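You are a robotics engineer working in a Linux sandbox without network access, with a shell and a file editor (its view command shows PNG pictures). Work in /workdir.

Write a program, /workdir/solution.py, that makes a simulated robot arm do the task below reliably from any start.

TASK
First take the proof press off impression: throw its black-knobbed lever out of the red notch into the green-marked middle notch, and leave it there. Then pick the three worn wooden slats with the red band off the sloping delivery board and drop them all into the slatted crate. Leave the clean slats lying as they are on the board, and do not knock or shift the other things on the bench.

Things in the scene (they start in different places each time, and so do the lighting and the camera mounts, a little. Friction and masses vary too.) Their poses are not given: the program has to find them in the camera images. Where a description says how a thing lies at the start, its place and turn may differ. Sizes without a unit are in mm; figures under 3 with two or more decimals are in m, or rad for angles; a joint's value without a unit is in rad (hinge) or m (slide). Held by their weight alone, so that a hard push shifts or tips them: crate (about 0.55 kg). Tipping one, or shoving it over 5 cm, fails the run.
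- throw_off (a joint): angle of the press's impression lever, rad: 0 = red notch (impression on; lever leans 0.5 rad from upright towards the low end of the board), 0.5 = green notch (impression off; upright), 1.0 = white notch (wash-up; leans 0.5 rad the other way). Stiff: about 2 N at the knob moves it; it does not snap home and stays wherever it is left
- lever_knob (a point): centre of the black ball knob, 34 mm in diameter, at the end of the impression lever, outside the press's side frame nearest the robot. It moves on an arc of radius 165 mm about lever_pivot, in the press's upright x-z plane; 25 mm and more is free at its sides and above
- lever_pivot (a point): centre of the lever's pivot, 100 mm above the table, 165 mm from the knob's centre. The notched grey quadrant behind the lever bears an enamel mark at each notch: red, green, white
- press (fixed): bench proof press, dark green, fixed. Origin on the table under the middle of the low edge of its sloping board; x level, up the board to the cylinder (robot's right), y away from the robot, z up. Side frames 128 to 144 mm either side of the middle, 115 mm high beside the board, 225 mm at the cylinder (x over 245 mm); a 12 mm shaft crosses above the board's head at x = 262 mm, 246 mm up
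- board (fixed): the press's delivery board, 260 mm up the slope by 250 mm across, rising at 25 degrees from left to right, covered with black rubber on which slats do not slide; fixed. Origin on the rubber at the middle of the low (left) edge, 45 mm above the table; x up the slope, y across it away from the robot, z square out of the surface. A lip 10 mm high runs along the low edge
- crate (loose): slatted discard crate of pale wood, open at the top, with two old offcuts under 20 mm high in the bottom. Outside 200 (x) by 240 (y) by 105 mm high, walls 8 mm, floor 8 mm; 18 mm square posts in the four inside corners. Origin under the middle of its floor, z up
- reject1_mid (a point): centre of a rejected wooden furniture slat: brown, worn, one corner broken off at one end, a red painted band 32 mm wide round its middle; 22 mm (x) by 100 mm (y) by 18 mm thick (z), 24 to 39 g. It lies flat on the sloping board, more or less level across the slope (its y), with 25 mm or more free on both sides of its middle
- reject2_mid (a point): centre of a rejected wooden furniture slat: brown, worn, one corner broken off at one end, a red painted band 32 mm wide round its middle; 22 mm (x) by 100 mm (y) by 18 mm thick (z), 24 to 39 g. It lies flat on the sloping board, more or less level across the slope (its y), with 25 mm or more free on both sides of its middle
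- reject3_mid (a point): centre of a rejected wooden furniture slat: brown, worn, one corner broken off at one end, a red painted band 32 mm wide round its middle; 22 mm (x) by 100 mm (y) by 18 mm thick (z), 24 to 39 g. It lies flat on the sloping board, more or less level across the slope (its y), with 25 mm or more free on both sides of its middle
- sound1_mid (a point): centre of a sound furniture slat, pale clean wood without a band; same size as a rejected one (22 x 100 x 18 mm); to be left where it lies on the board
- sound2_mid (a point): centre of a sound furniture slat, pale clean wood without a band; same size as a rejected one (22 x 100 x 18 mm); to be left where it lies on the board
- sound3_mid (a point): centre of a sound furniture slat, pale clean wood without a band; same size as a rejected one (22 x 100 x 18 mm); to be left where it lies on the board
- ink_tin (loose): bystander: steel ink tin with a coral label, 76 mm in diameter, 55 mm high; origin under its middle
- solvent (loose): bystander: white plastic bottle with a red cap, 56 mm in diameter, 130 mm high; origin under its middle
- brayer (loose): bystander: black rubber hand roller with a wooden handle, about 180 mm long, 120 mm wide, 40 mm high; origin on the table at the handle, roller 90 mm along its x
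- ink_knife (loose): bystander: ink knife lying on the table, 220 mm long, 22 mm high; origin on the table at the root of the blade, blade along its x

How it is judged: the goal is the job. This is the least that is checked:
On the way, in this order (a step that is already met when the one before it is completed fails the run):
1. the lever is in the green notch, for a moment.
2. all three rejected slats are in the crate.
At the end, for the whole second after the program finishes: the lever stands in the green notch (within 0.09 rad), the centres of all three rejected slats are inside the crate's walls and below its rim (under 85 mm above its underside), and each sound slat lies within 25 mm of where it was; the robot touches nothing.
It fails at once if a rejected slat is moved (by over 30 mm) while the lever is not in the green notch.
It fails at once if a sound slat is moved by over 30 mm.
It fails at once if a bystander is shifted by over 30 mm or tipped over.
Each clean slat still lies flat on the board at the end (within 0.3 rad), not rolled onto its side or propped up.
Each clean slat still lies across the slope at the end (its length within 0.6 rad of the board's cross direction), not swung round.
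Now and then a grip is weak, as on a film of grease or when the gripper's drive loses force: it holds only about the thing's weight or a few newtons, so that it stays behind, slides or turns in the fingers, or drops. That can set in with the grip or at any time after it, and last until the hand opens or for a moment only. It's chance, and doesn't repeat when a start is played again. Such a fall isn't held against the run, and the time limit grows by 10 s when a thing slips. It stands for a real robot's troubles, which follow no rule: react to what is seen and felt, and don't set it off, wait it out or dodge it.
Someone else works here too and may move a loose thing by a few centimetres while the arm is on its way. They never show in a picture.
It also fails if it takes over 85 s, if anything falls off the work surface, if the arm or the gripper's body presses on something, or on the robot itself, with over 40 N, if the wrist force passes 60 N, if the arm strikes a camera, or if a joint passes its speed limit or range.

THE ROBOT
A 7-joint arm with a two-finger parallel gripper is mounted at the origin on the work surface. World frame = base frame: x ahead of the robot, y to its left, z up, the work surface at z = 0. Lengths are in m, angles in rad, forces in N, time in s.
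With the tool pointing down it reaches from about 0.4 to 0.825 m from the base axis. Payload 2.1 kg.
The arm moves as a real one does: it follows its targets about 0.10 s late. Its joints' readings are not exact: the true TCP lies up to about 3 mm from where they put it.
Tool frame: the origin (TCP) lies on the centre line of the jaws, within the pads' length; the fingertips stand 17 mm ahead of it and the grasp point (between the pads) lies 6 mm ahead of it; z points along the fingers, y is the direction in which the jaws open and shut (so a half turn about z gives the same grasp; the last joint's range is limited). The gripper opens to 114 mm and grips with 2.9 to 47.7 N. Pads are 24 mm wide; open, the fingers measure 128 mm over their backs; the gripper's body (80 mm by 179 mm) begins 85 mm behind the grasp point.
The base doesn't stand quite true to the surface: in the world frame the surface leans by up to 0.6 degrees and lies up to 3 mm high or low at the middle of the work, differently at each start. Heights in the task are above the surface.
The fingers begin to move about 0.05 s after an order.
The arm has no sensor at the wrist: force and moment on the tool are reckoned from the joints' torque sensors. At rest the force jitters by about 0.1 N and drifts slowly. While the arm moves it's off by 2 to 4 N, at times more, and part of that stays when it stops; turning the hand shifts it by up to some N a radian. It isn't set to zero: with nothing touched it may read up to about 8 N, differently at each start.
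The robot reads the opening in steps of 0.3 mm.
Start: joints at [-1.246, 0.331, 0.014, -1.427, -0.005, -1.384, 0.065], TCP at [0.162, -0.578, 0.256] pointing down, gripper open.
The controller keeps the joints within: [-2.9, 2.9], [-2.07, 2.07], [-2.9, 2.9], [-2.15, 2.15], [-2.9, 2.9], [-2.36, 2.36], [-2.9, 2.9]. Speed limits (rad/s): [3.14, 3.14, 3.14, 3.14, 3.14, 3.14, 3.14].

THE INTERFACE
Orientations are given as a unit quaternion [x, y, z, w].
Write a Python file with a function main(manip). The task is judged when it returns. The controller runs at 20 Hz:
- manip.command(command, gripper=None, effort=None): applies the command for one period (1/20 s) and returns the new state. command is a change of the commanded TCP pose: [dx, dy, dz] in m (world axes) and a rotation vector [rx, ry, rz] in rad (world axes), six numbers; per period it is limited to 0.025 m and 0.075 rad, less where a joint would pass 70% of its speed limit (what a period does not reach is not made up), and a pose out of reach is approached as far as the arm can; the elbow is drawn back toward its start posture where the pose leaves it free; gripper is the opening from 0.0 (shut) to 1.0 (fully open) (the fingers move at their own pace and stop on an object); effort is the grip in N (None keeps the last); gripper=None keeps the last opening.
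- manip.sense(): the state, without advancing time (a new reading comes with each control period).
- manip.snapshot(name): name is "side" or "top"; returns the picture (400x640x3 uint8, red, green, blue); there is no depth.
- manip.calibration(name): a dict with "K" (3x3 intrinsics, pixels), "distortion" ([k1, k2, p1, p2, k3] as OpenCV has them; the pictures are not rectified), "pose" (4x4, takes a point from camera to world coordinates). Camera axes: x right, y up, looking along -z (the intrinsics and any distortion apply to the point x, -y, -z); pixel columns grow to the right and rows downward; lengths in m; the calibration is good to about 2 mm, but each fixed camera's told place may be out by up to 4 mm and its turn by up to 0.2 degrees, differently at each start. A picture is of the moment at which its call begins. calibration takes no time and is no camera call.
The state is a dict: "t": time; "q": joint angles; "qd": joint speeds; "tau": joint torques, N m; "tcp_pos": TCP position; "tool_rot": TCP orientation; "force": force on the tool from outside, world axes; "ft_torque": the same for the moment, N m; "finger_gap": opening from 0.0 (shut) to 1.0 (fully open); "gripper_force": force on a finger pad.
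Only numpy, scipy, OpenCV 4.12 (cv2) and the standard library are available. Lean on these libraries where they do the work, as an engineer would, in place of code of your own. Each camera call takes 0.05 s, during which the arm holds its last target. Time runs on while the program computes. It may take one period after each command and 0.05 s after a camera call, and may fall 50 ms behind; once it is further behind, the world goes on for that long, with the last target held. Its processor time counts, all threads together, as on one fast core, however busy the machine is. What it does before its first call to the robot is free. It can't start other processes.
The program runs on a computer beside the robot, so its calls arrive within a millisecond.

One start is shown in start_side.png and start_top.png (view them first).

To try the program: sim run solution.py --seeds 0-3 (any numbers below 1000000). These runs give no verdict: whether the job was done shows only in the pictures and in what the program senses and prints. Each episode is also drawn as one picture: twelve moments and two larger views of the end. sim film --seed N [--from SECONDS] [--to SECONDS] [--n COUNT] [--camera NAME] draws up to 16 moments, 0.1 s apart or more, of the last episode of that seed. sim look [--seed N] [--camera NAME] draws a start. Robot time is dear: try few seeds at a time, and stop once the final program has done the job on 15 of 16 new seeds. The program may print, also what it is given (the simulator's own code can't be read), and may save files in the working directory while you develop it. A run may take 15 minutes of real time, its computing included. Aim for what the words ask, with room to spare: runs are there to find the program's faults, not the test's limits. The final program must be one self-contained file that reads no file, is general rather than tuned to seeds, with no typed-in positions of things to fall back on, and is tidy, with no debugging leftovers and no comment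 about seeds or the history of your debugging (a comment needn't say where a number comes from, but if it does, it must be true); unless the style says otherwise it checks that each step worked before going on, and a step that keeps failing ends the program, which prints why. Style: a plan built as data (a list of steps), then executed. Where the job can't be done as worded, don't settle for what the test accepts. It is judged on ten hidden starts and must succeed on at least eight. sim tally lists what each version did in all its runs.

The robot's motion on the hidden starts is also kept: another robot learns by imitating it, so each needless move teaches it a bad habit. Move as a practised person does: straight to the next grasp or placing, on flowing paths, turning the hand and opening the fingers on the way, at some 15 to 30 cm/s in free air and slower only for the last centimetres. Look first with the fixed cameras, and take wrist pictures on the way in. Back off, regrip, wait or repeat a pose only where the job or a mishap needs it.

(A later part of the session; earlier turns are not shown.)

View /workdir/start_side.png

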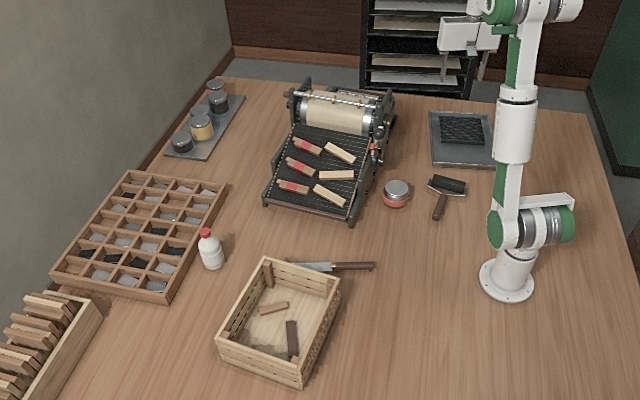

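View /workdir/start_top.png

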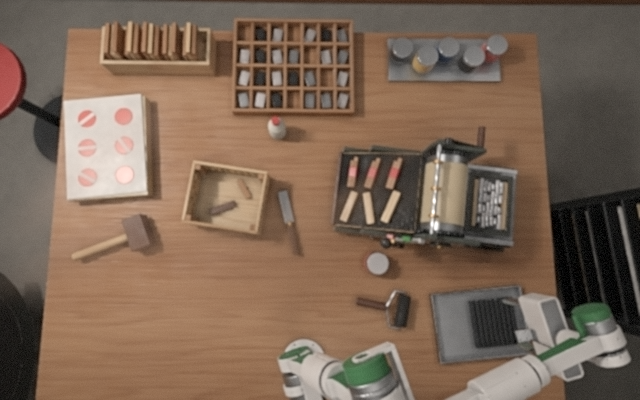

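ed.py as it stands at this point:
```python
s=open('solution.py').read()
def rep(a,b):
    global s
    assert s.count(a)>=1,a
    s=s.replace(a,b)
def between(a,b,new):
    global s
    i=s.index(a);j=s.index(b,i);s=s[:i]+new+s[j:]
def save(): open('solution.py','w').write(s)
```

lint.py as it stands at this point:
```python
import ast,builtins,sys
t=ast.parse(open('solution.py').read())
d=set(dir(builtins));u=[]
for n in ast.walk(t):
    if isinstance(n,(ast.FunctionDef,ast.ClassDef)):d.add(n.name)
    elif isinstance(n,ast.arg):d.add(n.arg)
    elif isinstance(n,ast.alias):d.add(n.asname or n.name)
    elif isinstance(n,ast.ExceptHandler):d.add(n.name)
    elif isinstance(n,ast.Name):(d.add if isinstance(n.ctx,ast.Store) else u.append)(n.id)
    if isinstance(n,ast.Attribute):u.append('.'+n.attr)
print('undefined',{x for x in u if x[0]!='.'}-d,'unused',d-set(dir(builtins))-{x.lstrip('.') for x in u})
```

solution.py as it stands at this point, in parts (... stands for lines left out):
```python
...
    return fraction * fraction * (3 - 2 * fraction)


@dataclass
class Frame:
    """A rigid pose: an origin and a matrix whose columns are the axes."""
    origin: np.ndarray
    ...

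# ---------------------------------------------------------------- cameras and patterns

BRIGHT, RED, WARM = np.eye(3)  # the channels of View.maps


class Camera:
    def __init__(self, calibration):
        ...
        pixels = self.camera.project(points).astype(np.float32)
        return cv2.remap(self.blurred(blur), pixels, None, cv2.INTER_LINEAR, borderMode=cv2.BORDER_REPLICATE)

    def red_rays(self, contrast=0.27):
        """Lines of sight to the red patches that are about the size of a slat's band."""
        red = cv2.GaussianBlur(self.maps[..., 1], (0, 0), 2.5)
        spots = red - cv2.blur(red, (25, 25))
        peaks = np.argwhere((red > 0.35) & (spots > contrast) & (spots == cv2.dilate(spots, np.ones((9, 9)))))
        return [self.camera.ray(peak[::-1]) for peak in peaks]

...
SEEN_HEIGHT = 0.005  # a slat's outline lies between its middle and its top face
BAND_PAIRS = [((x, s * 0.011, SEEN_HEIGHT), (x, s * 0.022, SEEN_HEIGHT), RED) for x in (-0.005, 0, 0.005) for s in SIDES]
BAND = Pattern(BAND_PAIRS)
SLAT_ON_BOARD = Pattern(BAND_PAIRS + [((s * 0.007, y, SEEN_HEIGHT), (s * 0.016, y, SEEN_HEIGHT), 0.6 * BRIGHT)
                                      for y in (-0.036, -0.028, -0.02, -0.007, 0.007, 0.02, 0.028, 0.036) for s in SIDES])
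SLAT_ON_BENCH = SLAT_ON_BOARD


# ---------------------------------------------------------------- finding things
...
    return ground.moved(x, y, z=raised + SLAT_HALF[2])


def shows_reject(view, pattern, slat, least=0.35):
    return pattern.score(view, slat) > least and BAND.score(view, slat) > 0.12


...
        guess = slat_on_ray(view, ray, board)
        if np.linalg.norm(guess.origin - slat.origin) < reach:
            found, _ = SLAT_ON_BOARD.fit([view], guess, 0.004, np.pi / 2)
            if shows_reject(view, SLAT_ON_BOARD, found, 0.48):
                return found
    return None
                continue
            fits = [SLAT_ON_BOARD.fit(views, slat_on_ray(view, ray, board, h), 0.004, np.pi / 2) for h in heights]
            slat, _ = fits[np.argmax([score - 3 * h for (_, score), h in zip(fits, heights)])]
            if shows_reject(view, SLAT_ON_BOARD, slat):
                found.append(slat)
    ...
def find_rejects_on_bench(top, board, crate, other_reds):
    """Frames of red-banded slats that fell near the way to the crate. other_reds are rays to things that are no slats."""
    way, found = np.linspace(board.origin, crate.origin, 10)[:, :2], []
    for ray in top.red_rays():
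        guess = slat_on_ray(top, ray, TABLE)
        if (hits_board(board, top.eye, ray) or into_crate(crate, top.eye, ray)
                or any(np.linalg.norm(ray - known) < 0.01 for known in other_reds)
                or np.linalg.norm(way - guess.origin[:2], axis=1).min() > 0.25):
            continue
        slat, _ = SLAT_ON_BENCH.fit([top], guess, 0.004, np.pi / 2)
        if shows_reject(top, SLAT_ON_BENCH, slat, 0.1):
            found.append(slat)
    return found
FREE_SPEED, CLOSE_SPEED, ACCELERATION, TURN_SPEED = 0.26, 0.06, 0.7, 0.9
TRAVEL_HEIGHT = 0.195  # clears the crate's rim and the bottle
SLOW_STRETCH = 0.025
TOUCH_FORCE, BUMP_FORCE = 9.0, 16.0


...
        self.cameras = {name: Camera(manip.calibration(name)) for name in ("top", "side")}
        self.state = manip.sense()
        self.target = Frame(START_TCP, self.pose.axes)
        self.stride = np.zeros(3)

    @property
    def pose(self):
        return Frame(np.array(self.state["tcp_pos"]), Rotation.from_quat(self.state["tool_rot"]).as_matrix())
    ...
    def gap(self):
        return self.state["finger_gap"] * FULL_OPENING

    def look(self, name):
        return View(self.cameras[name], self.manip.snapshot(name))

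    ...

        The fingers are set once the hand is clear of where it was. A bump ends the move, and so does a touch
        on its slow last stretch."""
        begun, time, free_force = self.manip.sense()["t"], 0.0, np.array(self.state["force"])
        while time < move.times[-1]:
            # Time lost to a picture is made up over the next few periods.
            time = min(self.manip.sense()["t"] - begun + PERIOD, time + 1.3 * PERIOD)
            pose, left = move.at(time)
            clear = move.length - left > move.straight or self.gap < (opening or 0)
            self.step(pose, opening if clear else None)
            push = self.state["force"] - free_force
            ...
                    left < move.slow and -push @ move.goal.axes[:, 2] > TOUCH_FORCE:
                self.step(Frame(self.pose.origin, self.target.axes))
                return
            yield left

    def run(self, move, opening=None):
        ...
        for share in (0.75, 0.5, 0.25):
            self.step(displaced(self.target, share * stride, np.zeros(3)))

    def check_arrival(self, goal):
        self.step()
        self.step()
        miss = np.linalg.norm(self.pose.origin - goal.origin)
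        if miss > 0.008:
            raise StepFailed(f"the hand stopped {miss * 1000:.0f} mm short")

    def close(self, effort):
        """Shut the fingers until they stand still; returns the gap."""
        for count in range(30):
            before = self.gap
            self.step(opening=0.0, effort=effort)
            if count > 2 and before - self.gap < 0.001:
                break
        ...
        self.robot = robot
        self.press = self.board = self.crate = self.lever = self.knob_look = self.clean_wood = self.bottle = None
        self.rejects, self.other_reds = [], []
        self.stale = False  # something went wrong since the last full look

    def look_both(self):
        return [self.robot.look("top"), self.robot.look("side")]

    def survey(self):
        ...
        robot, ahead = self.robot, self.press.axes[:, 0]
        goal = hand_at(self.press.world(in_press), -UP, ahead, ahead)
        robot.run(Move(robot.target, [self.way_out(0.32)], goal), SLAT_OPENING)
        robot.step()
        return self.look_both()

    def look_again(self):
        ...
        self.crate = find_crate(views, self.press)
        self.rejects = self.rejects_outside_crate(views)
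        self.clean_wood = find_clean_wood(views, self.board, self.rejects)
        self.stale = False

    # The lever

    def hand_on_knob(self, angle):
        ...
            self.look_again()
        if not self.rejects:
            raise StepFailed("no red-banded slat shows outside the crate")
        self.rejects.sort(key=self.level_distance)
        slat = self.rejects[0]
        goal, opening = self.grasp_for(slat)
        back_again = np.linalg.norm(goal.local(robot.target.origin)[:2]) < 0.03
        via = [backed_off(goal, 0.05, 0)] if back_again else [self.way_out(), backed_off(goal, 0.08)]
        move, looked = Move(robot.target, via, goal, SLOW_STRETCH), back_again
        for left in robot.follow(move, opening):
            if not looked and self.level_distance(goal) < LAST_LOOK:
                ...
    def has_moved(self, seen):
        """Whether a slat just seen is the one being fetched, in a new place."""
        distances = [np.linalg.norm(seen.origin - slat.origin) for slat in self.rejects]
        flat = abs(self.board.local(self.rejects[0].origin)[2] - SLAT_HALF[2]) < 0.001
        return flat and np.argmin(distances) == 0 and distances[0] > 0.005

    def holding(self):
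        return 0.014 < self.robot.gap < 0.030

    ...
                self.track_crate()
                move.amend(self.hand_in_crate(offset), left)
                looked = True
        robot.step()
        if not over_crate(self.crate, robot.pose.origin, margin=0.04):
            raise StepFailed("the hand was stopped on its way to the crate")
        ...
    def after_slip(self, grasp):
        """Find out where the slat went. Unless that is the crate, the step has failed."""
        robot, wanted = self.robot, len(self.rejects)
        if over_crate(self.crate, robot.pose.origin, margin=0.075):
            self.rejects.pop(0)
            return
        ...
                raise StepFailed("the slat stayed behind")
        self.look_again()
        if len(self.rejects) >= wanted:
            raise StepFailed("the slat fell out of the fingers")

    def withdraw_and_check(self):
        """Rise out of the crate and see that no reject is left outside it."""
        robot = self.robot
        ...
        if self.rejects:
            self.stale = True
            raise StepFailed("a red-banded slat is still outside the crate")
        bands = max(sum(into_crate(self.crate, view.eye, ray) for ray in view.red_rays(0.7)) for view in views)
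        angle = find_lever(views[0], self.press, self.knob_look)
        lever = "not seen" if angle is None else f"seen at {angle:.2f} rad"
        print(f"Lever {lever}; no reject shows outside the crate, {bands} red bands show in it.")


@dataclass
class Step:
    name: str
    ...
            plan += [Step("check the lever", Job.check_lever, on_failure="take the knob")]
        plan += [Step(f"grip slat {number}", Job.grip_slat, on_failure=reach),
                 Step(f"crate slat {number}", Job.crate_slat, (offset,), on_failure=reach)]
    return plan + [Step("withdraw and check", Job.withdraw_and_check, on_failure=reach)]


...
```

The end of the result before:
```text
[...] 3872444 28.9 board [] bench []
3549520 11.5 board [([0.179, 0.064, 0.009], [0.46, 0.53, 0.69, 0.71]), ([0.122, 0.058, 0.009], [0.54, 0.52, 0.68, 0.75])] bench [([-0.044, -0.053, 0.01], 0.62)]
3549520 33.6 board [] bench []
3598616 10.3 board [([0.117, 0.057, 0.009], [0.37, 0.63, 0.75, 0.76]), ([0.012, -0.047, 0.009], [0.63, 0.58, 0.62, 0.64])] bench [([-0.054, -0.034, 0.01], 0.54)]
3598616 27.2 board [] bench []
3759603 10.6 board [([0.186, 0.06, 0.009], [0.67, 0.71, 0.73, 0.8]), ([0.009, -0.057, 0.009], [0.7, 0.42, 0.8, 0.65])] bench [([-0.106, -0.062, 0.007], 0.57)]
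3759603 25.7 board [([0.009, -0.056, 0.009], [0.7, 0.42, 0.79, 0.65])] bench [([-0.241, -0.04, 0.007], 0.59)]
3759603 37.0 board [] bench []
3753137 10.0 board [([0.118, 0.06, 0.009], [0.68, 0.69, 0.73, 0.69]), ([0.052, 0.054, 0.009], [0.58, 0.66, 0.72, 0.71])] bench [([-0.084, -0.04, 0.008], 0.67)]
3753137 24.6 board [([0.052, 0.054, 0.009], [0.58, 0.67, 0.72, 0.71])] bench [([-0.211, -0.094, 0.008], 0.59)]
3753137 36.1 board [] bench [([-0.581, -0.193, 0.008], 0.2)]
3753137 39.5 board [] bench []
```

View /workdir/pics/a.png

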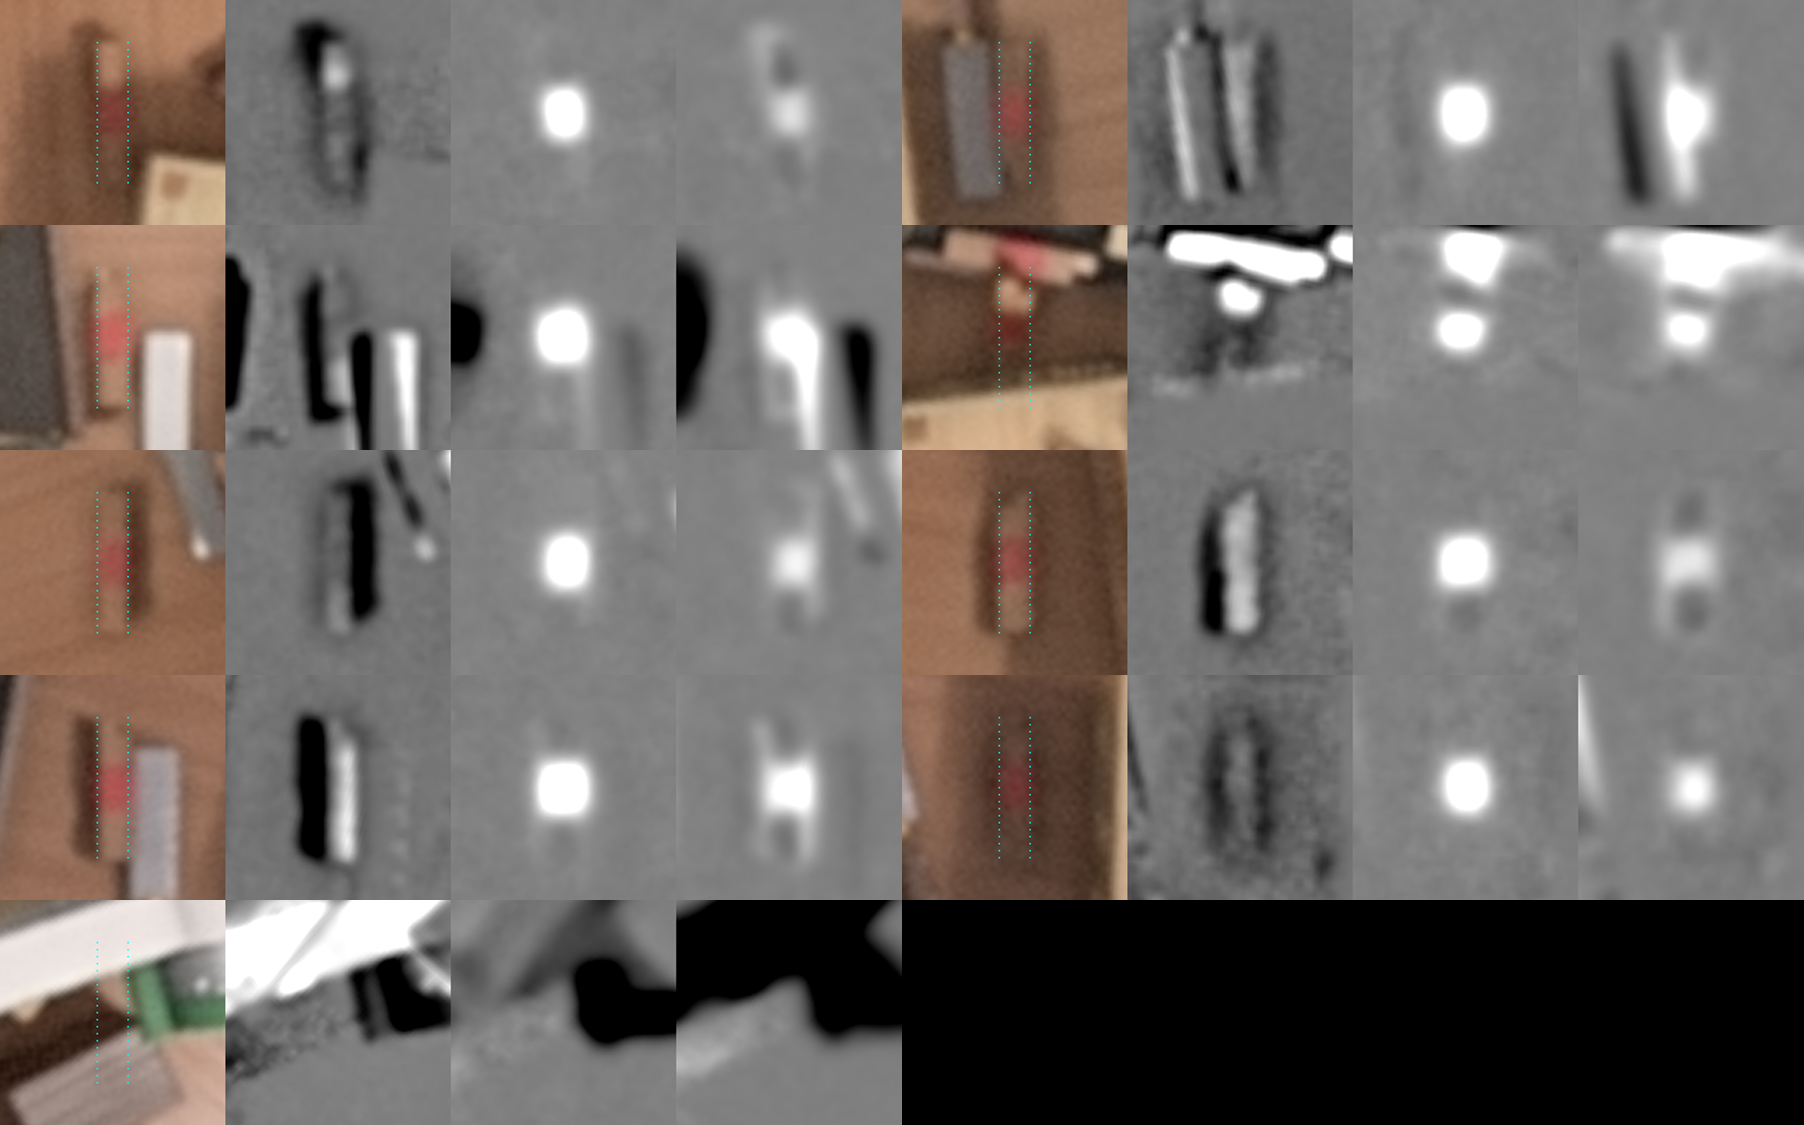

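```bash
cd /workdir; python3 - <<'E'
from ed import *
rep("SLAT_ON_BENCH = SLAT_ON_BOARD\n","")
rep("SLAT_ON_BOARD = Pattern(BAND_PAIRS + [((s * 0.007, y, SEEN_HEIGHT), (s * 0.016, y, SEEN_HEIGHT), 0.6 * BRIGHT)\n                                      for y","SLAT = Pattern(BAND_PAIRS + [((s * 0.007, y, SEEN_HEIGHT), (s * 0.016, y, SEEN_HEIGHT), 0.6 * BRIGHT)\n                             for y")
rep("def shows_reject(view, pattern, slat, least=0.35):\n    return pattern.score","def shows_reject(view, slat, least=0.35):\n    return SLAT.score")
rep("shows_reject(view, SLAT_ON_BOARD, ","shows_reject(view, ");rep("shows_reject(top, SLAT_ON_BENCH, ","shows_reject(top, ")
rep("SLAT_ON_BOARD","SLAT");rep("SLAT_ON_BENCH","SLAT")
rep("def red_rays(self, contrast=0.27):","def red_rays(self, least=0.35):")
rep("(red > 0.35) & (spots > contrast)","(red > least) & (spots > 0.27)")
rep("    for ray in top.red_rays():","    for ray in top.red_rays(PLAINLY_RED):")
rep("view.red_rays(0.7)","view.red_rays(PLAINLY_RED)")
rep("# the channels of View.maps\n","# the channels of View.maps\nPLAINLY_RED = 0.75  # redder than any bare wood\n")
rep("        self.stride = np.zeros(3)\n","        self.stride = np.zeros(3)\n        self.free_force = np.array(self.state[\"force\"])  # what the force reads with nothing touched\n")
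rep('''    def look(self, name)''','''    @property
    def push(self):
        return self.state["force"] - self.free_force

    @property
    def touching(self):
        """Whether the fingertips press on something ahead of them."""
        return -self.push @ self.target.axes[:, 2] > TOUCH_FORCE

    def look(self, name)''')
rep('''begun, time, free_force = self.manip.sense()["t"], 0.0, np.array(self.state["force"])''','''begun, time = self.manip.sense()["t"], 0.0''')
between("            clear = move.length","            yield left",'''            under_way = move.length - left > move.straight
            self.step(pose, opening if under_way or self.gap < (opening or 0) else None)
            if under_way and (np.linalg.norm(self.push) > BUMP_FORCE or left < move.slow and self.touching):
                self.step(Frame(self.pose.origin, self.target.axes))
                return
            if under_way and left > move.slow:
                self.free_force = self.free_force + 0.15 * self.push
''')
rep("TOUCH_FORCE, BUMP_FORCE = 9.0, 16.0","TOUCH_FORCE, BUMP_FORCE = 7.0, 16.0")
between("    def check_arrival","    def close(",'''    def check_arrival(self, goal):
        """Settle, ease the fingertips off whatever they rest on, and see that the hand is where it should be."""
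        self.step()
        self.step()
        for _ in range(5):
            if self.touching:
                self.step(self.target.moved(z=-0.0015))
        miss = np.linalg.norm(self.pose.origin - goal.origin)
        if miss > 0.009:
            raise StepFailed(f"the hand stopped {miss * 1000:.0f} mm short")

''')
rep('''        robot.step()
        return self.look_both()''','''        for _ in range(4):
            robot.step()
        views = self.look_both()
        robot.target = robot.pose  # the controller does not make up what it could not reach
        return views''')
rep('''        self.stale = False

    # The lever''','''        self.stale = False
        return views

    # The lever''')
rep("self.rejects.sort(key=self.level_distance)","self.rejects.sort(key=lambda slat: np.linalg.norm(robot.target.local(slat.origin)[:2]))")
rep("move, looked = Move(robot.target, via, goal, SLOW_STRETCH), back_again","flat_on_board = abs(self.board.local(slat.origin)[2] - SLAT_HALF[2]) < 1e-4\n        move, looked = Move(robot.target, via, goal, SLOW_STRETCH), back_again or not flat_on_board")
between("        flat = abs(self.board","    def holding","        return np.argmin(distances) == 0 and distances[0] > 0.005\n\n")
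rep("margin=0.075","margin=0.055")
rep('''            raise StepFailed("the slat fell out of the fingers")
''','''            raise StepFailed("the slat fell out of the fingers")
        self.unaccounted = True
''')
rep("  # something went wrong since the last full look\n","  # something went wrong since the last full look\n        self.unaccounted = False  # a slat fell, and was then not seen outside the crate\n")
between("    def withdraw_and_check","@dataclass\nclass Step",'''    def withdraw(self):
        robot = self.robot
        if robot.target.origin[2] < TRAVEL_HEIGHT - 0.01:
            robot.run(Move(robot.target, [], Frame(backed_off(robot.target, 0), robot.target.axes)))
            robot.step()

    def bands_in_crate(self, views):
        return max(sum(into_crate(self.crate, view.eye, ray) for ray in view.red_rays(PLAINLY_RED)) for view in views)

    def check_slats(self):
        """No reject may show outside the crate. Inside it one slat can hide another's band."""
        views = self.look_both()
        if self.rejects_outside_crate(views[:1]):
            views = self.look_again()
            if self.rejects:
                raise StepFailed("a red-banded slat is still outside the crate")
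        bands = self.bands_in_crate(views)
        if self.unaccounted and bands < REJECTS:
            raise StepFailed("a slat that fell is nowhere to be seen")
        print(f"No reject shows outside the crate; {bands} red bands show in it.")


''')
rep('''    return plan + [Step("withdraw and check", Job.withdraw_and_check, on_failure=reach)]''','''    return plan + [Step("withdraw", Job.withdraw),
                   Step("check the slats", Job.check_slats, on_failure=reach),
                   Step("check the lever again", Job.check_lever)]''')
rep("(PLAN)","(build_plan)")
save()
E
python3 lint.py; awk 'length>120{print FILENAME": "FNR}' solution.py; sed -n '/^# -* finding things/,$p' solution.py
```

```text
undefined set() unused {'main', '__init__', '_'}
solution.py: 216
solution.py: 278
solution.py: 365
solution.py: 375
solution.py: 451
# ---------------------------------------------------------------- finding things

def nearest_to_lines(eyes, rays, height=None):
    """The point closest to some lines of sight and, if given, to a height; and how far it misses them."""
    rows = [np.eye(3) - np.outer(ray, ray) for ray in rays]
    values = [row @ eye for row, eye in zip(rows, eyes)]
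    if height is not None:
        rows, values = rows + [UP[None]], values + [[height]]
    rows, values = np.vstack(rows), np.concatenate(values)
    point = np.linalg.lstsq(rows, values, rcond=None)[0]
    return point, np.linalg.norm(rows @ point - values)


def meet_plane(eye, ray, plane, height):
    """Where a line of sight reaches a height above a plane, in the plane's coordinates."""
    eye, ray = plane.local(eye), ray @ plane.axes
    return eye + ray * (height - eye[2]) / ray[2]


def find_press(views):
    """The press's frame. The cameras' told places are corrected so that both agree with it."""
    starts = PRESS_OUTLINE.search(views[:1], TABLE, np.arange(0.35, 0.85, 0.015), span(0.4, 0.015),
                                  -np.pi / 2 + span(0.7, 0.1), 2.5, keep=2)
    rough, score = max((PRESS_DETAIL.fit(views, start, 0.028, 0.09) for start in starts), key=lambda fit: fit[1])
    if score < 0.2:
        raise StepFailed("the press is not to be seen")
    fits = [PRESS_DETAIL.fit([view], rough, 0.012, 0.015)[0] for view in views]
    middle = on_board((BOARD_LENGTH / 2, 0, 0))
    seen = [fit.world(middle) for fit in fits]
    eyes = [view.eye for view in views]
    agreed, _ = nearest_to_lines(eyes, [unit(point - eye) for point, eye in zip(seen, eyes)], middle[2])
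    for view, point in zip(views, seen):
        view.camera.frame.origin = view.eye + agreed - point
    axes = Rotation.from_matrix([fit.axes for fit in fits]).mean().as_matrix()
    return Frame(agreed - axes @ middle, axes)


def find_crate(views, press):
    """The crate's frame, from the thin bright rectangle of wood that its rim makes in the top picture."""
    step, size = 0.004, 45
    xs, ys = np.arange(0.1, 1.0, step), span(0.76, step)
    grid = np.stack(np.meshgrid(xs, ys, CRATE_RIM), -1)[:, :, 0]
    bright, _, warm = cv2.split(views[0].sample(grid))
    ridges = np.tanh(3 * cv2.morphologyEx(bright, cv2.MORPH_TOPHAT, np.ones((5, 5))))
    x, y, _ = np.moveaxis(press.local(grid), -1, 0)
    ridges[(warm < 0.4) | (x > -0.02) & (np.abs(y) < 0.18)] = 0
    ridges = cv2.GaussianBlur(ridges, (0, 0), 1)
    yaws, matches = np.arange(0, np.pi, 0.08), []
    for yaw in yaws:
        template = np.zeros((2 * size + 1,) * 2, np.float32)
        corners = cv2.boxPoints(((size, size), tuple(2 * (CRATE_HALF - 0.004) / step), np.degrees(yaw)))
        for value, width in ((-1, 9), (3, 2)):
            cv2.polylines(template, [corners.round().astype(int)], True, value, width)
        matches.append(cv2.matchTemplate(ridges, template, cv2.TM_CCORR))
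    best, yaw = np.max(matches, 0), yaws[np.argmax(matches, 0)]
    peaks = sorted(map(tuple, np.argwhere(best == maximum_filter(best, 15))), key=best.__getitem__)[-3:]
    fits = [CRATE_RIM_LINE.fit(views, TABLE.moved(xs[i + size], ys[j + size], yaw[j, i]), 0.008, 0.06) for j, i in peaks]
    crate, score = max(fits, key=lambda fit: fit[1])
    if score < 0.42:
        raise StepFailed("the crate is not to be seen")
    return crate


def find_bottle(views, board):
    """Points round the cap and the shoulder of the bottle, found by its red cap; none if it does not show."""
    eyes, turn = [view.eye for view in views], np.linspace(0, 2 * np.pi, 24)
    circle, points = np.column_stack([np.cos(turn), np.sin(turn), 0 * turn]), [np.empty((0, 3))]
    for rays in product(*([ray for ray in view.red_rays() if not hits_board(board, view.eye, ray)] for view in views)):
        cap, miss = nearest_to_lines(eyes, rays)
        if miss < 0.006 and abs(cap[2] - 0.122) < 0.015:
            points += [(cap[0], cap[1], z) + radius * circle for radius, z in ((0.016, 0.132), (0.029, 0.105))]
    return np.vstack(points)


def sample_knob_arc(view, press):
    """For each of LEVER_ANGLES: how well a dark ball's outline shows there, and the picture inside that outline."""
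    knobs = press.world(knob_in_press(LEVER_ANGLES))[:, None]
    sight = unit(press.world(knob_in_press(GREEN_NOTCH)) - view.eye)
    across = unit(np.cross(sight, press.axes[:, 0]))
    ring = Rotation.from_rotvec(np.outer(np.linspace(0, 2 * np.pi, 24, endpoint=False), sight)).apply(across)
    *inside, outside = (view.sample(knobs + (KNOB_RADIUS + d) * ring) for d in (-0.013, -0.008, -0.004, 0.004))
    return np.tanh((outside - inside[-1]) @ (1.5 * BRIGHT + WARM)).mean(1), np.hstack(inside)


def find_knob_at_red(views, press):
    """The lever's angle at the start, and what its knob looks like from above."""
    outlines, insides = zip(*(sample_knob_arc(view, press) for view in views))
    scores = np.where(np.abs(LEVER_ANGLES) <= 0.15, np.mean(outlines, 0), -1)
    if scores.max() < 0.25:
        raise StepFailed("the lever's knob is not to be seen at the red notch")
    return LEVER_ANGLES[scores.argmax()], insides[0][scores.argmax()]


def find_lever(top, press, knob_look):
    """The lever's angle, or None if the knob does not stand out."""
    outlines, insides = sample_knob_arc(top, press)
    unlike = insides - knob_look
    unlike[..., 0] -= 0.7 * unlike[..., 0].mean(1, keepdims=True)  # the arm's shadow may be on it
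    scores = outlines - np.abs(unlike).sum(-1).mean(1)
    angle = LEVER_ANGLES[scores.argmax()]
    return angle if scores.max() - scores[np.abs(LEVER_ANGLES - angle) > 0.1].max() > 0.4 else None


def over_crate(crate, point, margin=0.0):
    return np.all(np.abs(crate.local(point)[:2]) < CRATE_HALF - margin)


def into_crate(crate, eye, ray):
    return over_crate(crate, meet_plane(eye, ray, TABLE, CRATE_RIM))


def hits_board(board, eye, ray):
    x, y, _ = meet_plane(eye, ray, board, SLAT_HALF[2] + SEEN_HEIGHT)
    return -0.005 < x < BOARD_LENGTH and abs(y) < BOARD_HALF_WIDTH


def slat_on_ray(view, ray, ground, raised=0.0):
    """A first guess at the slat whose band is seen along a ray, lying on the ground or raised above it."""
    x, y, _ = meet_plane(view.eye, ray, ground, raised + SLAT_HALF[2] + SEEN_HEIGHT)
    return ground.moved(x, y, z=raised + SLAT_HALF[2])


def shows_reject(view, slat, least=0.35):
    return SLAT.score(view, slat) > least and BAND.score(view, slat) > 0.12


def find_slat_near(view, board, slat, reach):
    """The red-banded slat lying flat on the board within reach of a known pose, or None if none shows."""
    for ray in view.red_rays():
        guess = slat_on_ray(view, ray, board)
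        if np.linalg.norm(guess.origin - slat.origin) < reach:
            found, _ = SLAT.fit([view], guess, 0.004, np.pi / 2)
            if shows_reject(view, found, 0.48):
                return found
    return None


def find_rejects_on_board(views, press, heights=(0.0,)):
    """Frames of the red-banded slats on the board. Glare can hide a band from one camera, so both are asked."""
    board, found = press.child(BOARD_IN_PRESS), []
    for view in views:
        for ray in view.red_rays():
            taken = [press.world(RED_MARK)] + [slat.origin for slat in found]
            if not hits_board(board, view.eye, ray) or np.linalg.norm(np.cross(taken - view.eye, ray), axis=1).min() < 0.016:
                continue
            fits = [SLAT.fit(views, slat_on_ray(view, ray, board, h), 0.004, np.pi / 2) for h in heights]
            slat, _ = fits[np.argmax([score - 3 * h for (_, score), h in zip(fits, heights)])]
            if shows_reject(view, slat):
                found.append(slat)
    return found


def find_rejects_on_bench(top, board, crate, other_reds):
    """Frames of red-banded slats that fell near the way to the crate. other_reds are rays to things that are no slats."""
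    way, found = np.linspace(board.origin, crate.origin, 10)[:, :2], []
    for ray in top.red_rays(PLAINLY_RED):
        guess = slat_on_ray(top, ray, TABLE)
        if (hits_board(board, top.eye, ray) or into_crate(crate, top.eye, ray)
                or any(np.linalg.norm(ray - known) < 0.01 for known in other_reds)
                or np.linalg.norm(way - guess.origin[:2], axis=1).min() > 0.25):
            continue
        slat, _ = SLAT.fit([top], guess, 0.004, np.pi / 2)
        if shows_reject(top, slat, 0.1):
            found.append(slat)
    return found


def find_clean_wood(views, board, rejects):
    """Points on top of the clean slats: whatever both cameras show as bright on the rubber, bar the rejects."""
    grid = np.meshgrid(np.arange(0.012, 0.24, 0.003), span(0.111, 0.003), SLAT_HALF[2] + SEEN_HEIGHT)
    points = board.world(np.stack(grid, -1)[:, :, 0])
    bright = True
    for view in views:
        level = cv2.normalize(view.sample(points) @ BRIGHT, None, 0, 255, cv2.NORM_MINMAX, cv2.CV_8U)
        bright = bright & cv2.threshold(level, 0, 1, cv2.THRESH_OTSU)[1]
    points = points[cv2.morphologyEx(bright, cv2.MORPH_OPEN, np.ones((3, 3))) > 0]
    for slat in rejects:
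        points = points[np.any(np.abs(slat.local(points)[:, :2]) > SLAT_HALF[:2] + 0.005, axis=1)]
    return points + (SLAT_HALF[2] - SEEN_HEIGHT) * board.axes[:, 2]


# ---------------------------------------------------------------- choosing a grasp

FULL_OPENING, FINGER_THICKNESS = 0.114, 0.007
FINGERTIP, GRASP_POINT, BODY = 0.017, 0.006, -0.079  # along the tool's z, from the TCP
TIP_DEPTH = 0.0045  # of the fingertips below a slat's middle
SLAT_OPENING, KNOB_OPENING = 0.042, 0.056


def hand_at(position, approach, jaw_axis, like):
    """A hand pose; of the two that give the same grasp, the one whose jaw axis is nearer to like."""
    y = unit(jaw_axis - approach * (jaw_axis @ approach))
    y = y if y @ like >= 0 else -y
    return Frame(np.asarray(position), np.column_stack([np.cross(y, approach), y, approach]))


def polyline(*corners):
    return np.vstack([np.linspace(a, b, int(np.linalg.norm(np.subtract(a, b)) / 0.005) + 2)
                      for a, b in zip(corners, corners[1:])])


def outline(half, z):
    return polyline(*[(sx * half[0], sy * half[1], z) for sx, sy in ((1, 1), (1, -1), (-1, -1), (-1, 1), (1, 1))])


PRESS_EDGES = np.vstack(
    [polyline((-0.015, y, 0.07), (0.085, y, 0.07), (0.085, y, 0.115), (0.245, y, 0.115), (0.245, y, 0.26))
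     for y in (-0.144, -0.128, 0.128, 0.144)]
    + [polyline(on_board((x, -0.125, 0.01)), on_board((x, 0.125, 0.01))) for x in (-0.008, 0)]
    + [polyline((0.25, -0.14, z), (0.25, 0.14, z)) for z in (0.2, 0.26)]
    + [polyline((0.15, -0.146, 0.17), (0.21, -0.146, 0.2), (0.21, -0.153, 0.28))])


def clearance(hand, opening, obstacles):
    """Least distance from the obstacle points to the space that the hand sweeps on its way in."""
    x, y, z = hand.local(obstacles).T
    y = np.abs(y)
    fingers = [np.abs(x) - 0.012, opening / 2 - y, y - opening / 2 - FINGER_THICKNESS, z - FINGERTIP]
    body = [np.abs(x) - 0.040, y - 0.090, z - BODY]
    housing = [np.abs(x + 0.04) - 0.025, y - 0.02, z - BODY - 0.015]
    between = [np.abs(x) - 0.012, y - opening / 2, z - FINGERTIP]
    return min(np.max(part, 0).min() for part in (fingers, body, housing, between))


def choose_grasp(slat, obstacles, like):
    """Square on to the slat's middle if there is room; otherwise shifted, leaning or with the jaws less open."""
    obstacles = obstacles[np.linalg.norm(obstacles - slat.origin, axis=1) < 0.25]
    across, along, _ = slat.axes.T
    best, best_merit = None, -np.inf
    for lean, shift, opening in product((0, -0.2, 0.2, -0.4, 0.4), (0, -0.015, 0.015, -0.03, 0.03), (SLAT_OPENING, 0.034)):
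        out = Rotation.from_rotvec(lean * along).apply(slat.axes[:, 2])
        lift = abs(np.sin(lean)) * opening / 2  # keeps the lower fingertip off the ground
        hand = hand_at(slat.origin + shift * along + (FINGERTIP - TIP_DEPTH + lift) * out, -out, across, like)
        room = min(clearance(hand, opening, obstacles), 0.005) if len(obstacles) else 0.005
        merit = room - 0.008 * abs(lean) - 0.04 * abs(shift) - 0.25 * (SLAT_OPENING - opening)
        if merit > best_merit:
            best, best_merit = (hand, opening), merit
        if best_merit >= 0.004:
            break
    return best


# ---------------------------------------------------------------- moving

PERIOD = 0.05
START_TCP = np.array([0.162, -0.578, 0.256])  # the controller's first target; the arm starts a few mm off it
FREE_SPEED, CLOSE_SPEED, ACCELERATION, TURN_SPEED = 0.26, 0.06, 0.7, 0.9
TRAVEL_HEIGHT = 0.195  # clears the crate's rim and the bottle
SLOW_STRETCH = 0.025
TOUCH_FORCE, BUMP_FORCE = 7.0, 16.0


def turn_between(start, goal):
    return Rotation.from_matrix(goal.axes @ start.axes.T).as_rotvec()


def displaced(pose, shift, turn):
    return Frame(pose.origin + shift, Rotation.from_rotvec(turn).as_matrix() @ pose.axes)


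def backed_off(hand, least, height=TRAVEL_HEIGHT):
    """The point straight back along the fingers that is at least some way off and at least so high."""
    back = -hand.axes[:, 2]
    return hand.origin + back * max(least, (height - hand.origin[2]) / back[2])


def rounded(corners, radius):
    """Points along a polyline whose corners are cut by parabolas."""
    points, u = [corners[0]], np.linspace(0, 1, 12)[:, None]
    for i, corner in enumerate(corners[1:-1], 1):
        ends = []
        for j in (i - 1, i + 1):
            leg = corners[j] - corner
            share = 0.6 if j in (0, len(corners) - 1) else 0.5
            ends.append(corner + leg * min(share, radius / max(np.linalg.norm(leg), 1e-6)))
        points.extend((1 - u) ** 2 * ends[0] + 2 * u * (1 - u) * corner + u ** 2 * ends[1])
    return np.array(points + [corners[-1]])


class Move:
    """A timed path from rest to rest, round some corner points. The hand turns on the way, not at the two ends."""

    def __init__(self, start, via, goal, slow=0.0, speed=FREE_SPEED):
        path = rounded([start.origin, *via, goal.origin], 0.07)
        lengths = np.append(0, np.cumsum(np.linalg.norm(np.diff(path, axis=0), axis=1) + 1e-7))
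        self.length, self.start, self.goal, self.slow = lengths[-1], start, goal, slow
        self.distance = self.length * ease(np.linspace(0, 1, 200))
        self.points = np.column_stack([np.interp(self.distance, lengths, column) for column in path.T])
        self.turn, self.straight = turn_between(start, goal), min(0.04, 0.25 * self.length)
        self.turned = ease((self.distance - self.straight) / (self.length - 2 * self.straight))
        self.amendment = None
        steps = np.diff(self.distance)
        done = self.distance[:-1] + steps / 2
        left = self.length - done
        limits = [np.full_like(done, speed), np.sqrt(2 * ACCELERATION * np.minimum(done, left))]
        if slow:
            limits.append(np.sqrt(CLOSE_SPEED ** 2 + 2 * ACCELERATION * np.maximum(left - slow, 0)))
< truncated lines 304-372 >
...  under_way = move.length - left > move.straight
            self.step(pose, opening if under_way or self.gap < (opening or 0) else None)
            if under_way and (np.linalg.norm(self.push) > BUMP_FORCE or left < move.slow and self.touching):
                self.step(Frame(self.pose.origin, self.target.axes))
                return
            if under_way and left > move.slow:
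                self.free_force = self.free_force + 0.15 * self.push
            yield left

    def run(self, move, opening=None):
        for _ in self.follow(move, opening):
            pass

    def brake(self):
        """Come to rest from the present speed."""
        stride = self.stride
        for share in (0.75, 0.5, 0.25):
            self.step(displaced(self.target, share * stride, np.zeros(3)))

    def check_arrival(self, goal):
        """Settle, ease the fingertips off whatever they rest on, and see that the hand is where it should be."""
        self.step()
        self.step()
        for _ in range(5):
            if self.touching:
                self.step(self.target.moved(z=-0.0015))
        miss = np.linalg.norm(self.pose.origin - goal.origin)
        if miss > 0.009:
            raise StepFailed(f"the hand stopped {miss * 1000:.0f} mm short")

    def close(self, effort):
        """Shut the fingers until they stand still; returns the gap."""
        for count in range(30):
            before = self.gap
            self.step(opening=0.0, effort=effort)
            if count > 2 and before - self.gap < 0.001:
                break
        return self.gap

    def release(self, opening):
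        for _ in range(20):
            self.step(opening=opening)
            if self.gap > opening - 0.008:
                return
        raise StepFailed("the fingers do not open")


# ---------------------------------------------------------------- the job

REJECTS = 3
KNOB_EFFORT, SLAT_EFFORT = 6.0, 20.0
RELEASE_HEIGHT = 0.085
BOARD_LOOKOUT, LEVER_LOOKOUT = (0.28, -0.19, 0.34), (0.08, 0.06, 0.33)  # in the press's frame
LAST_LOOK = 0.15  # level distance from a goal at which the hand does not hide it yet


class Job:
    """What is known about the bench, and the actions that the plan is made of."""

    def __init__(self, robot):
        self.robot = robot
        self.press = self.board = self.crate = self.lever = self.knob_look = self.clean_wood = self.bottle = None
        self.rejects, self.other_reds = [], []
        self.stale = False  # something went wrong since the last full look
        self.unaccounted = False  # a slat fell, and was then not seen outside the crate

    def look_both(self):
        return [self.robot.look("top"), self.robot.look("side")]

    def survey(self):
        views = self.look_both()
        self.press = find_press(views)
        self.board = self.press.child(BOARD_IN_PRESS)
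        self.crate = find_crate(views, self.press)
        self.lever, self.knob_look = find_knob_at_red(views, self.press)
        self.other_reds = [ray for ray in views[0].red_rays() if not hits_board(self.board, views[0].eye, ray)]
        self.rejects = find_rejects_on_board(views, self.press)
        if len(self.rejects) != REJECTS:
            raise StepFailed(f"{len(self.rejects)} red-banded slats show, not {REJECTS}")
        self.clean_wood = find_clean_wood(views, self.board, self.rejects)
        self.bottle = find_bottle(views, self.board)

    def rejects_outside_crate(self, views):
        """Wherever they may have fallen: on the board, on other slats or on the bench."""
        return (find_rejects_on_board(views, self.press, heights=(0.0, 0.009, 0.018))
                + find_rejects_on_bench(views[0], self.board, self.crate, self.other_reds))

    def way_out(self, height=TRAVEL_HEIGHT):
        """The first corner of a path: clear of the knob if the hand is at or behind it, otherwise straight back."""
        hand = self.robot.target
        in_press = self.press.local(hand.origin)
        if np.linalg.norm(in_press - knob_in_press(GREEN_NOTCH)) < 0.03:
            return hand.origin + self.press.axes @ (0, 0.05, 0.055)
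        if np.linalg.norm(in_press - BOARD_LOOKOUT) < 0.03:
            return hand.origin + self.press.axes @ (-0.13, 0.09, 0)
        return backed_off(hand, 0.055, height)

    def stand_back(self, in_press):
        """After a mishap, take the hand out of the cameras' way, to a point given in the press's frame."""
        robot, ahead = self.robot, self.press.axes[:, 0]
        goal = hand_at(self.press.world(in_press), -UP, ahead, ahead)
        robot.run(Move(robot.target, [self.way_out(0.32)], goal), SLAT_OPENING)
        for _ in range(4):
            robot.step()
        views = self.look_both()
        robot.target = robot.pose  # the controller does not make up what it could not reach
        return views

    def look_again(self):
        views = self.stand_back(BOARD_LOOKOUT)
        self.crate = find_crate(views, self.press)
        self.rejects = self.rejects_outside_crate(views)
        self.clean_wood = find_clean_wood(views, self.board, self.rejects)
        self.stale = False
        return views

    # The lever

    def hand_on_knob(self, angle):
        """The jaws stand before and behind the knob, so that it is pushed and not dragged by friction."""
        ahead = self.press.axes[:, 0]
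        return hand_at(self.press.world(knob_in_press(angle)) + GRASP_POINT * UP, -UP, ahead, ahead)

    def take_knob(self):
        robot = self.robot
        if self.lever is None:
            self.lever = find_lever(self.stand_back(LEVER_LOOKOUT)[0], self.press, self.knob_look)
            if self.lever is None:
                raise StepFailed("the lever's knob is not to be seen")
        angle, self.lever = self.lever, None
        goal = self.hand_on_knob(angle)
        robot.run(Move(robot.target, [backed_off(goal, 0.08)], goal, SLOW_STRETCH), KNOB_OPENING)
        robot.check_arrival(goal)
        if abs(robot.close(KNOB_EFFORT) - 2 * KNOB_RADIUS) > 0.008:
            robot.release(KNOB_OPENING)
            raise StepFailed("the knob is not between the fingers")
        self.lever = angle

    def swing_lever(self):
        robot, goal = self.robot, self.hand_on_knob(GREEN_NOTCH)
        arc = [self.hand_on_knob(angle).origin for angle in np.linspace(self.lever, GREEN_NOTCH, 6)[1:-1]]
        self.lever = None
        robot.run(Move(robot.target, arc, goal, speed=0.13))
        try:
            robot.check_arrival(goal)
            if abs(robot.gap - 2 * KNOB_RADIUS) > 0.008:
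                raise StepFailed("the knob got out of the grip")
        finally:
            robot.release(KNOB_OPENING)

    def check_lever(self):
        """The hand felt the knob all the way to the notch; if the top camera sees it clearly, it must agree."""
        angle = find_lever(self.robot.look("top"), self.press, self.knob_look)
        if angle is not None and abs(angle - GREEN_NOTCH) > NOTCH_TOLERANCE:
            raise StepFailed(f"the lever stands at {angle:.2f} rad")

    # The slats

    def grasp_for(self, slat):
        obstacles = [self.clean_wood, self.bottle, self.press.world(PRESS_EDGES),
                     self.crate.world(outline(CRATE_HALF, CRATE_RIM))]
        obstacles += [other.world(outline(SLAT_HALF, SLAT_HALF[2])) for other in self.rejects[1:]]
        return choose_grasp(slat, np.vstack(obstacles), self.press.axes[:, 0])

    def level_distance(self, goal):
        return np.linalg.norm((goal.origin - self.robot.target.origin)[:2])

    def reach_slat(self):
        """Bring the open fingers round the nearest reject, which is looked at once more on the way."""
        robot = self.robot
        if self.holding():
            return
        if self.stale:
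            self.look_again()
        if not self.rejects:
            raise StepFailed("no red-banded slat shows outside the crate")
        self.rejects.sort(key=lambda slat: np.linalg.norm(robot.target.local(slat.origin)[:2]))
        slat = self.rejects[0]
        goal, opening = self.grasp_for(slat)
        back_again = np.linalg.norm(goal.local(robot.target.origin)[:2]) < 0.03
        via = [backed_off(goal, 0.05, 0)] if back_again else [self.way_out(), backed_off(goal, 0.08)]
        flat_on_board = abs(self.board.local(slat.origin)[2] - SLAT_HALF[2]) < 1e-4
        move, looked = Move(robot.target, via, goal, SLOW_STRETCH), back_again or not flat_on_board
        for left in robot.follow(move, opening):
            if not looked and self.level_distance(goal) < LAST_LOOK:
                from_below = self.board.local(robot.target.origin)[0] < self.board.local(slat.origin)[0]
                seen = find_slat_near(robot.look("top" if from_below else "side"), self.board, slat, 0.05)
                looked = True
                if seen and self.has_moved(seen):
                    self.rejects[0] = seen
                    move.amend(self.grasp_for(seen)[0], left)
        self.stale = True
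        robot.check_arrival(move.goal)
        self.stale = False

    def has_moved(self, seen):
        """Whether a slat just seen is the one being fetched, in a new place."""
        distances = [np.linalg.norm(seen.origin - slat.origin) for slat in self.rejects]
        return np.argmin(distances) == 0 and distances[0] > 0.005

    def holding(self):
        return 0.014 < self.robot.gap < 0.030

    def grip_slat(self):
        opening = self.robot.gap
        self.robot.close(SLAT_EFFORT)
        if not self.holding():
            self.stale = True
            gap = self.robot.gap
            self.robot.release(opening)
            raise StepFailed(f"the fingers shut to {gap * 1000:.0f} mm, which is no slat")

    def hand_in_crate(self, offset):
        """Square to the crate with the least turn of the hand, offset from its middle towards the far side."""
        jaws = self.robot.target.axes[:, 1]
        axis = max(self.crate.axes.T[:2], key=lambda a: abs(a @ jaws))
        away = axis * np.sign(axis @ (self.crate.origin - self.press.origin))
        return hand_at(self.crate.origin + offset * away + RELEASE_HEIGHT * UP, -UP, axis, jaws)

    def track_crate(self):
        """Look whether the crate was moved; the top camera serves if the side camera shows too little of it."""
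        for name in ("side", "top"):
            crate, score = CRATE_RIM_LINE.fit([self.robot.look(name)], self.crate, 0.056, 0.14)
            if score > 0.36:
                self.crate = crate
                return

    def crate_slat(self, offset):
        """Carry the slat into the crate and let it go."""
        robot, grasp = self.robot, self.robot.target
        goal = self.hand_in_crate(offset)
        move, looked = Move(grasp, [self.way_out(), backed_off(goal, 0)], goal), False
        for left in robot.follow(move):
            if not self.holding():
                robot.brake()
                return self.after_slip(grasp)
            if not looked and self.level_distance(goal) < 0.8 * LAST_LOOK:
                self.track_crate()
                move.amend(self.hand_in_crate(offset), left)
                looked = True
        robot.step()
        if not over_crate(self.crate, robot.pose.origin, margin=0.04):
            raise StepFailed("the hand was stopped on its way to the crate")
        robot.release(SLAT_OPENING)
        self.rejects.pop(0)

    def after_slip(self, grasp):
        """Find out where the slat went. Unless that is the crate, the step has failed."""
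        robot, wanted = self.robot, len(self.rejects)
        if over_crate(self.crate, robot.pose.origin, margin=0.055):
            self.rejects.pop(0)
            return
        if np.linalg.norm(robot.target.origin - grasp.origin) < 0.1:
            robot.run(Move(robot.target, [], Frame(backed_off(grasp, 0.09, 0), grasp.axes)), SLAT_OPENING)
            seen = find_slat_near(robot.look("side"), self.board, self.rejects[0], 0.012)
            if seen:
                self.rejects[0] = seen
                raise StepFailed("the slat stayed behind")
        self.look_again()
        if len(self.rejects) >= wanted:
            raise StepFailed("the slat fell out of the fingers")
        self.unaccounted = True

    def withdraw(self):
        robot = self.robot
        if robot.target.origin[2] < TRAVEL_HEIGHT - 0.01:
            robot.run(Move(robot.target, [], Frame(backed_off(robot.target, 0), robot.target.axes)))
            robot.step()

    def bands_in_crate(self, views):
        return max(sum(into_crate(self.crate, view.eye, ray) for ray in view.red_rays(PLAINLY_RED)) for view in views)

    def check_slats(self):
        """No reject may show outside the crate. Inside it one slat can hide another's band."""
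        views = self.look_both()
        if self.rejects_outside_crate(views[:1]):
            views = self.look_again()
            if self.rejects:
                raise StepFailed("a red-banded slat is still outside the crate")
        bands = self.bands_in_crate(views)
        if self.unaccounted and bands < REJECTS:
            raise StepFailed("a slat that fell is nowhere to be seen")
        print(f"No reject shows outside the crate; {bands} red bands show in it.")


@dataclass
class Step:
    name: str
    action: Callable
    arguments: tuple = ()
    on_failure: str = None  # the step to go back to, if not this one


def build_plan():
    plan = [Step("survey the bench", Job.survey),
            Step("take the knob", Job.take_knob),
            Step("swing the lever to green", Job.swing_lever, on_failure="take the knob")]
    for number, offset in enumerate((0.04, 0.0, -0.04), 1):
        reach = f"reach for slat {number}"
        plan += [Step(reach, Job.reach_slat)]
        if number == 1:
            plan += [Step("check the lever", Job.check_lever, on_failure="take the knob")]
        plan += [Step(f"grip slat {number}", Job.grip_slat, on_failure=reach),
                 Step(f"crate slat {number}", Job.crate_slat, (offset,), on_failure=reach)]
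    return plan + [Step("withdraw", Job.withdraw),
                   Step("check the slats", Job.check_slats, on_failure=reach),
                   Step("check the lever again", Job.check_lever)]


MOST_FAILURES = 4  # of any one step


def main(manip):
    job, plan = Job(Robot(manip)), build_plan()
    names, failures, index = [step.name for step in plan], [0] * len(plan), 0
    while index < len(plan):
        step = plan[index]
        try:
            step.action(job, *step.arguments)
            index += 1
        except StepFailed as reason:
            failures[index] += 1
            print(f"'{step.name}' failed at {manip.sense()['t']:.1f} s: {reason}.")
            if failures[index] == MOST_FAILURES:
                print(f"Giving up: '{step.name}' failed {MOST_FAILURES} times.")
                return
            index = names.index(step.on_failure or step.name)
    print("Job done.")
```

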